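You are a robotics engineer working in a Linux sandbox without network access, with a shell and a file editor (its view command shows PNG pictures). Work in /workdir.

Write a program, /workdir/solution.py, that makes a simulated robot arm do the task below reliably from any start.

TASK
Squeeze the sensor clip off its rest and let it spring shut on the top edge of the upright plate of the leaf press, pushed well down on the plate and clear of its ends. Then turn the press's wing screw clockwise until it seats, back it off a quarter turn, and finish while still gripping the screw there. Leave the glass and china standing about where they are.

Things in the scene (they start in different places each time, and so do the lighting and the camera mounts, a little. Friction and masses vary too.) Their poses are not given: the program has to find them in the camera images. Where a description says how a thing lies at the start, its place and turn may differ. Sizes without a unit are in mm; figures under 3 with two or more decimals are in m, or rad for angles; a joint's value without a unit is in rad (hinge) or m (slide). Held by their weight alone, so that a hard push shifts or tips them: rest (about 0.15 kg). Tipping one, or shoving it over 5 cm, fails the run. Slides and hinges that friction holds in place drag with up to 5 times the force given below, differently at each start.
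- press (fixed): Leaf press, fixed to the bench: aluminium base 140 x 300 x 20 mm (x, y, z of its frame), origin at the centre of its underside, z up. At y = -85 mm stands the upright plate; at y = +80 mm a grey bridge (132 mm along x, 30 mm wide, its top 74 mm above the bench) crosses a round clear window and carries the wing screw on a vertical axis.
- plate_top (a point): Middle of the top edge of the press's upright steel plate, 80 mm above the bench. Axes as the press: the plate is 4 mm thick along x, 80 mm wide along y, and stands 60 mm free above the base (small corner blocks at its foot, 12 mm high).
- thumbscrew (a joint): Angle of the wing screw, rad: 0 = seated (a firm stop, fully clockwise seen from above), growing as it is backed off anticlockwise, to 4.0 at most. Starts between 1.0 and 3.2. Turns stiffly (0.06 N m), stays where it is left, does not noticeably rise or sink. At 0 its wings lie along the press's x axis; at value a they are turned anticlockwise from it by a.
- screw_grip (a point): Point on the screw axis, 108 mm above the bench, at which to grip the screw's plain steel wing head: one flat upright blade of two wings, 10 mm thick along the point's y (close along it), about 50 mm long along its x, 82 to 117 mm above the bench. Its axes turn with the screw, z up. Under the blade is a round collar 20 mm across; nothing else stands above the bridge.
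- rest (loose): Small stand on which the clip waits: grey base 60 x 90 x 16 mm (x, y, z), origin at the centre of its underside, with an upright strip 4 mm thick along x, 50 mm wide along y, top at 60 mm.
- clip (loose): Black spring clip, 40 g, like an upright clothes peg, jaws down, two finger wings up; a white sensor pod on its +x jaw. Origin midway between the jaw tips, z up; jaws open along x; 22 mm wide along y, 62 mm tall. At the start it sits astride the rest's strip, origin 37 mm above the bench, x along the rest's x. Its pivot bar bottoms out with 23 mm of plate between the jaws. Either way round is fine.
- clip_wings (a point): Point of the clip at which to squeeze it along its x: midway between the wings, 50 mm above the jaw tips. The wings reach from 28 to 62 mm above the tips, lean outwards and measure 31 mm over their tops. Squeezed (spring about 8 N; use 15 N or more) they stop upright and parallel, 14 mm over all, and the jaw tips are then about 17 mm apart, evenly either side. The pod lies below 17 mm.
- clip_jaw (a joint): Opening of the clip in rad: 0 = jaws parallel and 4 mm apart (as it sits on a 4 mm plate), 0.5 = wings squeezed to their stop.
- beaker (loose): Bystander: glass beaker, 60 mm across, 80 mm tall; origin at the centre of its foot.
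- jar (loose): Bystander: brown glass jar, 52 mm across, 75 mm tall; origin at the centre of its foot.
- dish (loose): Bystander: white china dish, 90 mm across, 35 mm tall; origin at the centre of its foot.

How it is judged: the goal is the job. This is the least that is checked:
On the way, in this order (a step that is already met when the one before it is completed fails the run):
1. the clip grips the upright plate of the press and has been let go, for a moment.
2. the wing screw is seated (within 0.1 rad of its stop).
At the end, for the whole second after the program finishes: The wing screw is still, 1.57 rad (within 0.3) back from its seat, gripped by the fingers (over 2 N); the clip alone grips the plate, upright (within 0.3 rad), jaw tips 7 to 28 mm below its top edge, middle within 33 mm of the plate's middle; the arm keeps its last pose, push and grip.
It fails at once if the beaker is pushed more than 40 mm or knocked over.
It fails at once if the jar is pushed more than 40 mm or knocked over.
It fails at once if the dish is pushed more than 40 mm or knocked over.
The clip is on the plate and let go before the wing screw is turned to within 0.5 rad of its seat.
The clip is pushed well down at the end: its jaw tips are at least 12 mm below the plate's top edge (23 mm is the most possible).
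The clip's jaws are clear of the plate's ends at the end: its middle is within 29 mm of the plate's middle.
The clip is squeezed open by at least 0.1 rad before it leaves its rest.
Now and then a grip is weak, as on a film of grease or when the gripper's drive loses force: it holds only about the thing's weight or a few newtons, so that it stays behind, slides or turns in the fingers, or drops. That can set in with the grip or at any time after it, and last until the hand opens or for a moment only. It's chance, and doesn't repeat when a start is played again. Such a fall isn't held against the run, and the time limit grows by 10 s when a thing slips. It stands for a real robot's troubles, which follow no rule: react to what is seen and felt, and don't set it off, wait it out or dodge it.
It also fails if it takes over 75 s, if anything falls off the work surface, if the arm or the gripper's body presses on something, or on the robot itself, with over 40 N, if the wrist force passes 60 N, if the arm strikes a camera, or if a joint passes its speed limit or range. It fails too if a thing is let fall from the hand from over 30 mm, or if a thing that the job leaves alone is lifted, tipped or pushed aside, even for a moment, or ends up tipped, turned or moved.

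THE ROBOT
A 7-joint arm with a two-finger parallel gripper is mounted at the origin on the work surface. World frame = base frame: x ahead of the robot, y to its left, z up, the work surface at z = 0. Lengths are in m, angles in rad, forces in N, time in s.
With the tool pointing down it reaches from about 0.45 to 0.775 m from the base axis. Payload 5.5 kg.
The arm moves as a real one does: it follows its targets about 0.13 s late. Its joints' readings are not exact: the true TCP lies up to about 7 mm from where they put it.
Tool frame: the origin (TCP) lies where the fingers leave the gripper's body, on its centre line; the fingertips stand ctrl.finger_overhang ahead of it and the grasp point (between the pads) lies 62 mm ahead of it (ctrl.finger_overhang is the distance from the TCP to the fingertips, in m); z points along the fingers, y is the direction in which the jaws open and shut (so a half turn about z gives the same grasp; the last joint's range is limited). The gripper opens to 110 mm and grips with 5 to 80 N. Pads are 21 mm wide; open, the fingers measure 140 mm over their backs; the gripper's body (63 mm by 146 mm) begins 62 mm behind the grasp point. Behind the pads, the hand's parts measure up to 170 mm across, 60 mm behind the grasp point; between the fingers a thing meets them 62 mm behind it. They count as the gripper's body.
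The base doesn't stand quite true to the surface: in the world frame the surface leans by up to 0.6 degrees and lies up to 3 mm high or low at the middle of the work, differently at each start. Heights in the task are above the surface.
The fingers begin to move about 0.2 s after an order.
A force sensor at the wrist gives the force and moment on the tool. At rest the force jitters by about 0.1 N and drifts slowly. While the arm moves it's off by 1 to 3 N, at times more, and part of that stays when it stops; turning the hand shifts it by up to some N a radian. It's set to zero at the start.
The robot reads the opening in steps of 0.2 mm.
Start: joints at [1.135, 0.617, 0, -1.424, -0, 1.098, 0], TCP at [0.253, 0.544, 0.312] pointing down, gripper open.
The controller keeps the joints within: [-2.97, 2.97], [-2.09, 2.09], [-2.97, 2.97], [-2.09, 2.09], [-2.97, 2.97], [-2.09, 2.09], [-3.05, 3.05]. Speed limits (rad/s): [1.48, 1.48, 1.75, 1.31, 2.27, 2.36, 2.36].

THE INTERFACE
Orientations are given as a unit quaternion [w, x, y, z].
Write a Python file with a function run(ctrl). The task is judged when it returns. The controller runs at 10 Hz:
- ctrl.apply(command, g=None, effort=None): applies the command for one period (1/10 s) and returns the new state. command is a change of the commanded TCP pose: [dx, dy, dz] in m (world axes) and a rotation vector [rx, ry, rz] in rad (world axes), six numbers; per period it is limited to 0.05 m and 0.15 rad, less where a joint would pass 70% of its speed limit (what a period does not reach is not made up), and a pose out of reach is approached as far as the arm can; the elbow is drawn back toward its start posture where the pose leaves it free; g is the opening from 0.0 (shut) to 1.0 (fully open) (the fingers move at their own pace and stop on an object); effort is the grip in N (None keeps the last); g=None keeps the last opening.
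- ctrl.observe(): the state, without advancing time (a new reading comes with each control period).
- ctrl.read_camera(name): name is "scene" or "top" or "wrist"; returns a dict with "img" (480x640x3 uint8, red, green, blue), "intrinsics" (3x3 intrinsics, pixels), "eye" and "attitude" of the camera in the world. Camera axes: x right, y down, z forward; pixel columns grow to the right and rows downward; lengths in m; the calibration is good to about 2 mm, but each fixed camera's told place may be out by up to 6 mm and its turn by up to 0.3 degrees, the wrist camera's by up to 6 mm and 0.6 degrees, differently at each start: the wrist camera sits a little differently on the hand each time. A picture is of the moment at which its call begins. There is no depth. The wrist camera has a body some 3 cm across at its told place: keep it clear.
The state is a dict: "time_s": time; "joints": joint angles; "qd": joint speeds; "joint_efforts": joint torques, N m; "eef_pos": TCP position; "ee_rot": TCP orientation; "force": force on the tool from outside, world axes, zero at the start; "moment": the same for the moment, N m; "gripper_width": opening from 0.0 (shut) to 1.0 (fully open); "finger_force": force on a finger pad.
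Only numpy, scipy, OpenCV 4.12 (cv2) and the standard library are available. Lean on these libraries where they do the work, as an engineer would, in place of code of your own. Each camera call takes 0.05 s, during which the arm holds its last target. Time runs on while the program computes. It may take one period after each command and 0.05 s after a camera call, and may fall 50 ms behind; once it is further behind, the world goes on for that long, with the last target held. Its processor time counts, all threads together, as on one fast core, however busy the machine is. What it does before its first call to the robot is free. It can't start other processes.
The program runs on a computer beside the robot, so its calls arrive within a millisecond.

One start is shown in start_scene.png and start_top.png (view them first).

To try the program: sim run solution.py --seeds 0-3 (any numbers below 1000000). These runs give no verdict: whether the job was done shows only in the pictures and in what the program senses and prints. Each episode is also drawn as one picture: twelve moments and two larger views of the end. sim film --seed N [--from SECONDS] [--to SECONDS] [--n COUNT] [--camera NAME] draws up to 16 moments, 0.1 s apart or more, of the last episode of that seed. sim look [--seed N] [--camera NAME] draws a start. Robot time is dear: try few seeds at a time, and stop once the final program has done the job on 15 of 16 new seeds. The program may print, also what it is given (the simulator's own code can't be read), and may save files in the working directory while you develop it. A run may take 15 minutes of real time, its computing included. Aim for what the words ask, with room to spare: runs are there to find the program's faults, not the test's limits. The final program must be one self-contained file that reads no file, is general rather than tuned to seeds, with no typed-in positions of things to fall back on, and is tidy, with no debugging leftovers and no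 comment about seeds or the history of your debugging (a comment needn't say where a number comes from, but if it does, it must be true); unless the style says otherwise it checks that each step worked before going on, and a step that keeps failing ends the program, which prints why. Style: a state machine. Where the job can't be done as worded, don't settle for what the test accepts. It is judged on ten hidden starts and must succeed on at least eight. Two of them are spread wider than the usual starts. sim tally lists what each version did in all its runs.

View /workdir/start_scene.png

View /workdir/start_top.png

```bash
cd /workdir; ls -la; sim --help; sim run --help; sim look --help; sim film --help; nproc; python3 -c "import cv2,scipy,numpy;print(cv2.__version__,scipy.__version__,numpy.__version__)"
```

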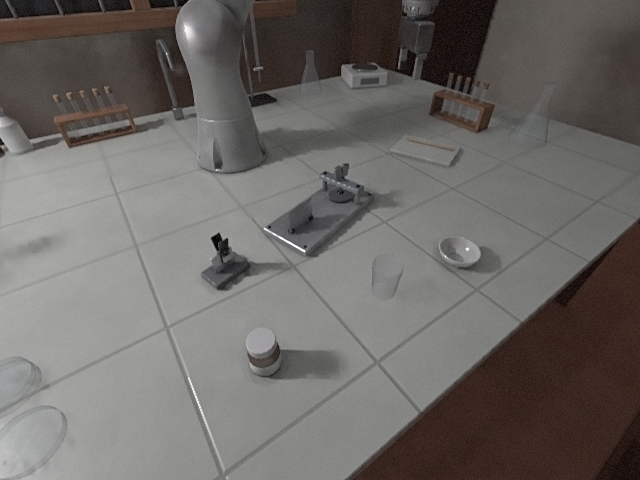

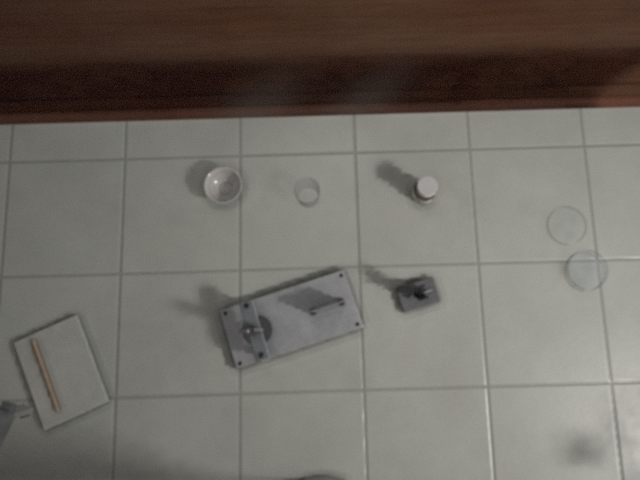

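```text
total 752
drwxr-xr-x  3 agent agent   4096 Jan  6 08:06 .
drwxr-xr-x 23 root  root    4096 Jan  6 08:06 ..
drwxr-xr-x  2 agent agent   4096 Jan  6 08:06 pics
-rw-r--r--  1 agent agent 406394 Jan  1  1970 start_scene.png
-rw-r--r--  1 agent agent 345270 Jan  1  1970 start_top.png
usage: sim [-h] {run,look,film,tally} ...

positional arguments:
  {run,look,film,tally}

options:
  -h, --help            show this help message and exit
usage: sim run [-h] [--seeds SEEDS] [--film] program

positional arguments:
  program

options:
  -h, --help     show this help message and exit
  --seeds SEEDS
  --film
usage: sim look [-h] [--seed SEED] [--camera CAMERA]

options:
  -h, --help       show this help message and exit
  --seed SEED
  --camera CAMERA
usage: sim film [-h] [--seed SEED] [--from START] [--to STOP] [--n N]
                [--camera CAMERA]

options:
  -h, --help       show this help message and exit
  --seed SEED
  --from START
  --to STOP
  --n N
  --camera CAMERA
4
4.12.0 1.16.1 2.3.5
```

```bash
cd /workdir; for s in 0 1 2 3 4 5 6 7; do sim look --seed $s --camera top; done; sim look --seed 0 --camera wrist; sim look --seed 1; ls pics; sim tally
```

```text
picture: /workdir/pics/look_1.png
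picture: /workdir/pics/look_2.png
picture: /workdir/pics/look_3.png
picture: /workdir/pics/look_4.png
picture: /workdir/pics/look_5.png
picture: /workdir/pics/look_6.png
picture: /workdir/pics/look_7.png
picture: /workdir/pics/look_8.png
picture: /workdir/pics/look_9.png
picture: /workdir/pics/look_10.png
look_1.png
look_10.png
look_2.png
look_3.png
look_4.png
look_5.png
look_6.png
look_7.png
look_8.png
look_9.png
no runs yet
```

```bash
cd /workdir; python3 -c "
import cv2,numpy as np
I=[cv2.imread(f'pics/look_{i}.png') for i in range(1,11)]
print([i.shape for i in I])
cv2.imwrite('m.png',np.vstack([np.hstack(I[0:3]),np.hstack(I[3:6]),np.hstack(I[6:9])]))"
```

View /workdir/m.png

```text
[(480, 640, 3), (480, 640, 3), (480, 640, 3), (480, 640, 3), (480, 640, 3), (480, 640, 3), (480, 640, 3), (480, 640, 3), (480, 640, 3), (480, 640, 3)]
```

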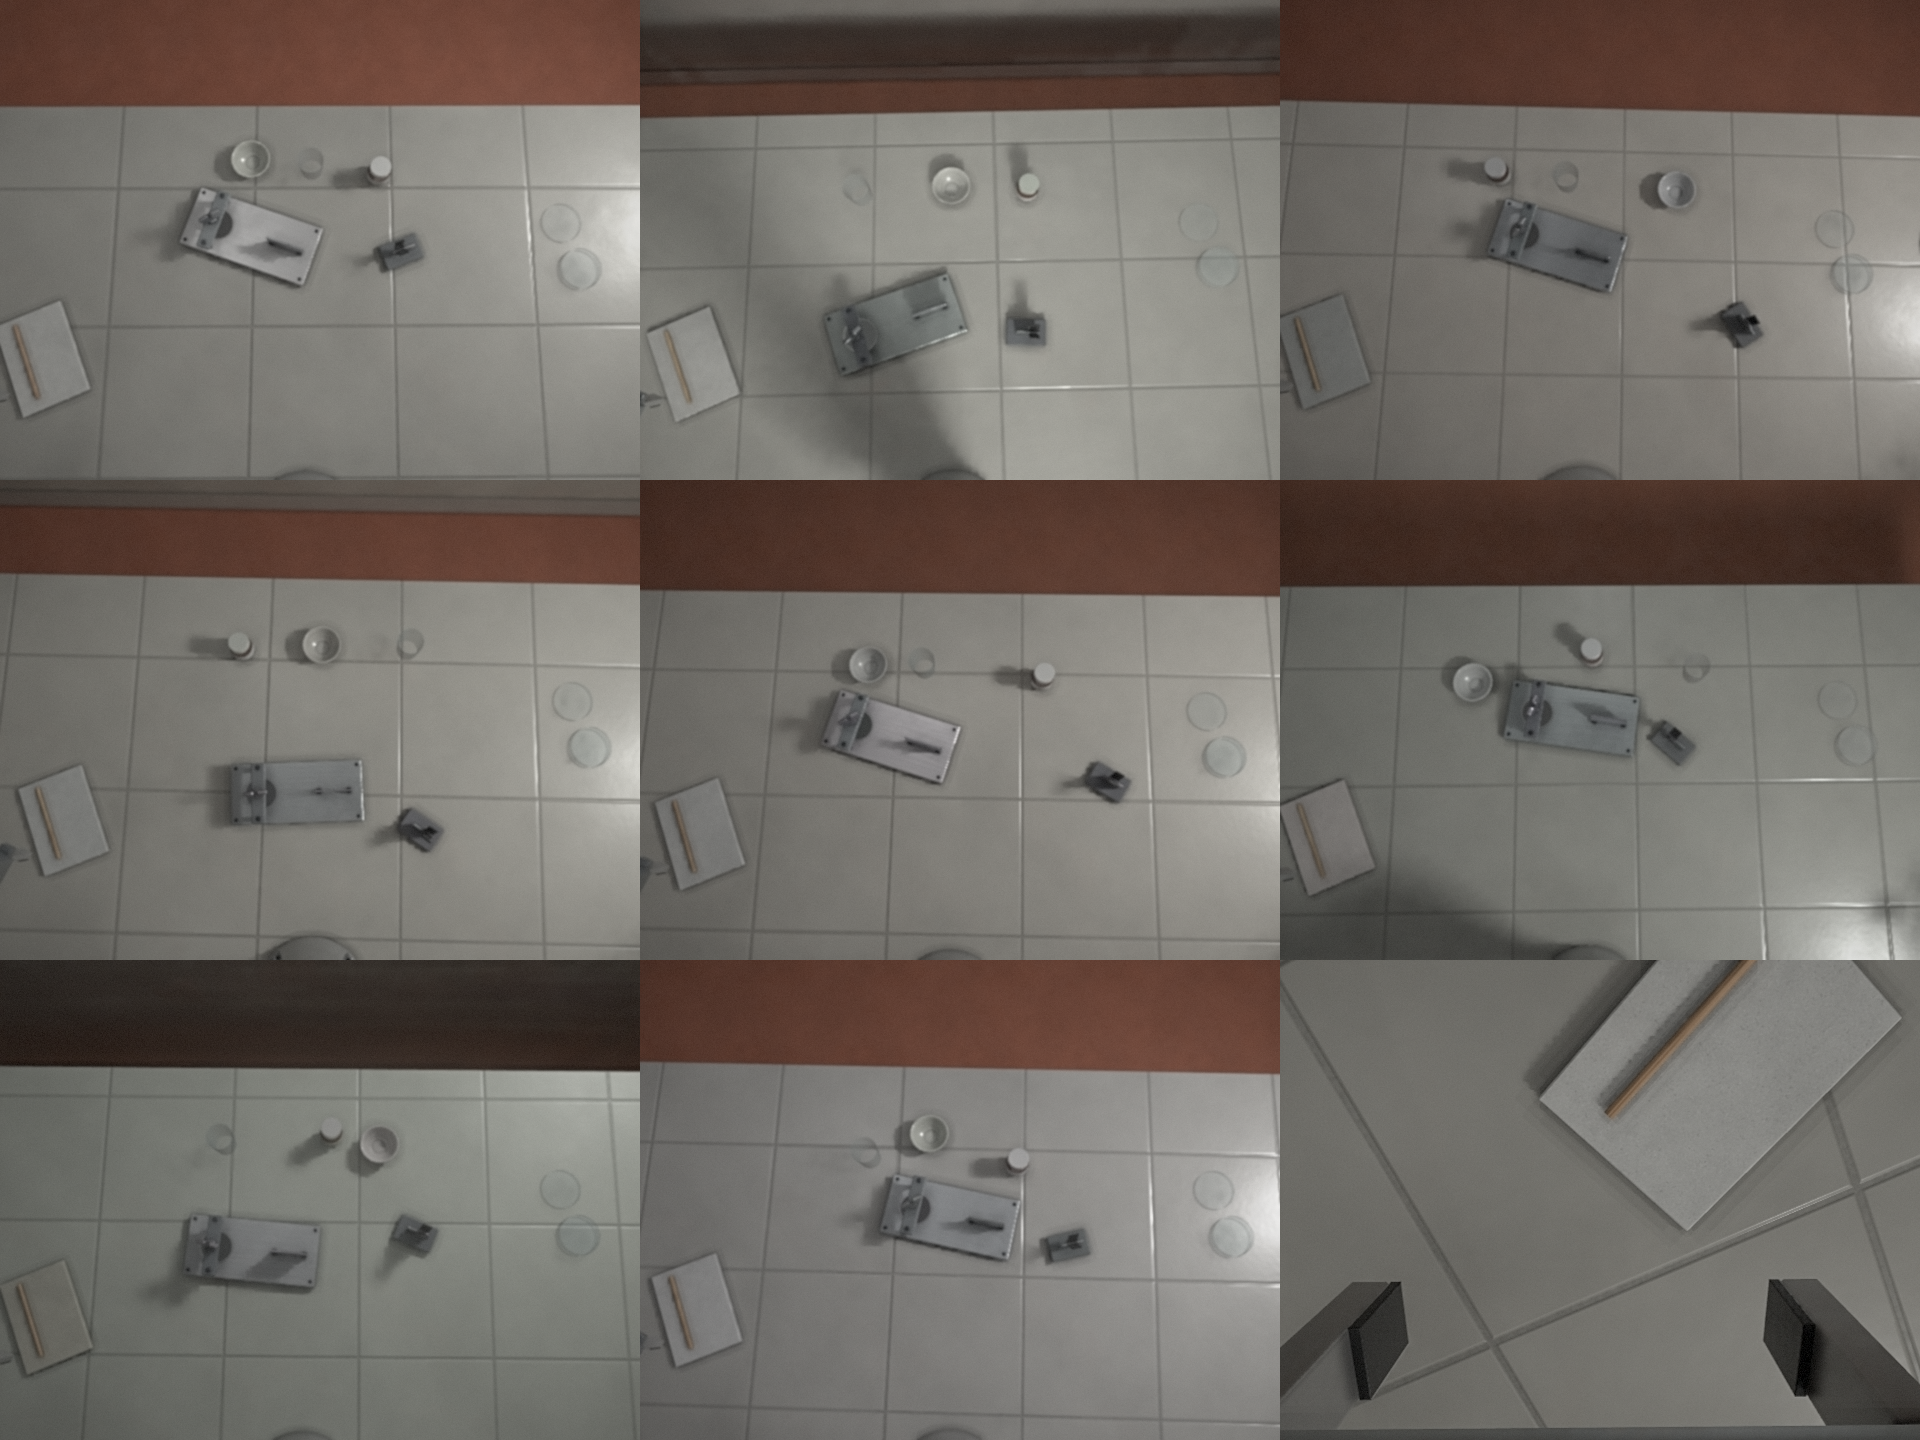

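```bash
cd /workdir; mkdir -p d; cat > e0.py <<'E'
import numpy as np, pickle, cv2, time
from scipy.spatial.transform import Rotation as R
np.set_printoptions(precision=4,suppress=True)
def run(ctrl):
    s=ctrl.observe(); print(s); print(ctrl.finger_overhang, [a for a in dir(ctrl) if a[0]!='_'])
    D={}
    for n in ['scene','top','wrist']:
        c=ctrl.read_camera(n); print(n,{k:v for k,v in c.items() if k!='img'}); D[n]=c
    Rt=R.from_quat(s['ee_rot'],scalar_first=True); c=D['wrist']
    print(Rt.as_matrix()); print(Rt.inv().apply(np.array(c['eye'])-s['eef_pos'])); print((Rt.inv()*R.from_quat(c['attitude'],scalar_first=True)).as_matrix())
    pickle.dump(D,open('d/e0.pkl','wb'))
E
sim run e0.py --seeds 0
```

```text
seed 0: ran (1.45 s)
  peaks (forces smoothed over 0.04 s; joint_speed as a share of its limit): {'wrist_N': 0.04, 'joint_speed': 0.0}
  printed:
    {'time_s': 0.0, 'joints': array([ 1.135 ,  0.6173,  0.    , -1.4244,  0.    ,  1.0983,  0.    ]), 'qd': array([-0.0012, -0.0007, -0.0008,  0.0001,  0.0006,  0.0026,  0.0001]), 'joint_efforts': array([ -0.2053, -60.3963,  -0.5429,  24.7457,  -0.6456,  -0.0045,
             0.0457]), 'eef_pos': array([0.2532, 0.5438, 0.3115]), 'ee_rot': array([ 0.0007, -0.5375,  0.8432,  0.0004]), 'force': array([0., 0., 0.]), 'moment': array([-0.0037, -0.0024, -0.0056]), 'finger_force': 0.0, 'gripper_width': 1.000289592760181}
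    0.074 ['PlanningError', 'apply', 'finger_overhang', 'observe', 'read_camera']
    scene {'intrinsics': array([[318.4908,   0.    , 321.6413],
           [  0.    , 318.4908, 237.038 ],
           [  0.    ,   0.    ,   1.    ]]), 'eye': array([ 1.031 , -0.3229,  0.545 ]), 'attitude': array([-0.355 ,  0.8001,  0.4438, -0.192 ])}
    top {'intrinsics': array([[531.7011,   0.    , 334.1887],
           [  0.    , 531.7011, 236.7748],
           [  0.    ,   0.    ,   1.    ]]), 'eye': array([ 0.4199, -0.0686,  1.2166]), 'attitude': array([ 0.0631, -0.7017,  0.7071, -0.0608])}
    wrist {'intrinsics': array([[494.8249,   0.    , 324.0165],
           [  0.    , 494.8249, 240.2687],
           [  0.    ,   0.    ,   1.    ]]), 'eye': array([0.2904, 0.6051, 0.3753]), 'attitude': array([ 0.1374,  0.9666, -0.2141, -0.0303])}
    [[-0.4221 -0.9065  0.0007]
     [-0.9065  0.4221  0.0015]
     [-0.0016  0.     -1.    ]]
    [-0.0713 -0.0078 -0.0636]
    [[ 0.      0.96    0.2801]
     [-1.      0.0001 -0.0002]
     [-0.0002 -0.2801  0.96  ]]
1 run
```

```bash
cd /workdir; cat > t0.py <<'E'
import pickle,numpy as np,cv2
from scipy.spatial.transform import Rotation as R
D=pickle.load(open('d/e0.pkl','rb'));c=D['top']
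Rc=R.from_quat(c['attitude'],scalar_first=True).as_matrix()
def bp(u,v,z):
    d=Rc@np.linalg.solve(c['intrinsics'],[u,v,1]);return c['eye']+d*(z-c['eye'][2])/d[2]
for p in [(252,237,.02),(400,252,.016),(202,187,.02),(325,227,.02),(303,287,.02),(180,240,.02),(250,160,.03),(380,168,.07),(320,107,0),(0,240,0),(640,240,0)]: print(p,bp(*p))
cv2.imwrite('m.png',np.hstack([cv2.resize(c['img'][140:330,160:440,::-1],None,fx=4,fy=4,interpolation=cv2.INTER_CUBIC)]))
E
python3 t0.py
```

View /workdir/m.png

```text
(252, 237, 0.02) [0.63303828 0.12233121 0.02      ]
(400, 252, 0.016) [ 0.5963119  -0.21544037  0.016     ]
(202, 187, 0.02) [0.75211665 0.24104764 0.02      ]
(325, 227, 0.02) [ 0.65499595 -0.04471474  0.02      ]
(303, 287, 0.02) [0.51793274 0.00534363 0.02      ]
(180, 240, 0.02) [0.62738597 0.28686115 0.02      ]
(250, 160, 0.03) [0.81332934 0.1289774  0.03      ]
(380, 168, 0.07) [ 0.77888776 -0.16953809  0.07      ]
(320, 107, 0) [ 0.95603749 -0.03344195  0.        ]
(0, 240, 0) [0.63418661 0.71211348 0.        ]
(640, 240, 0) [ 0.62237449 -0.77383109  0.        ]
```

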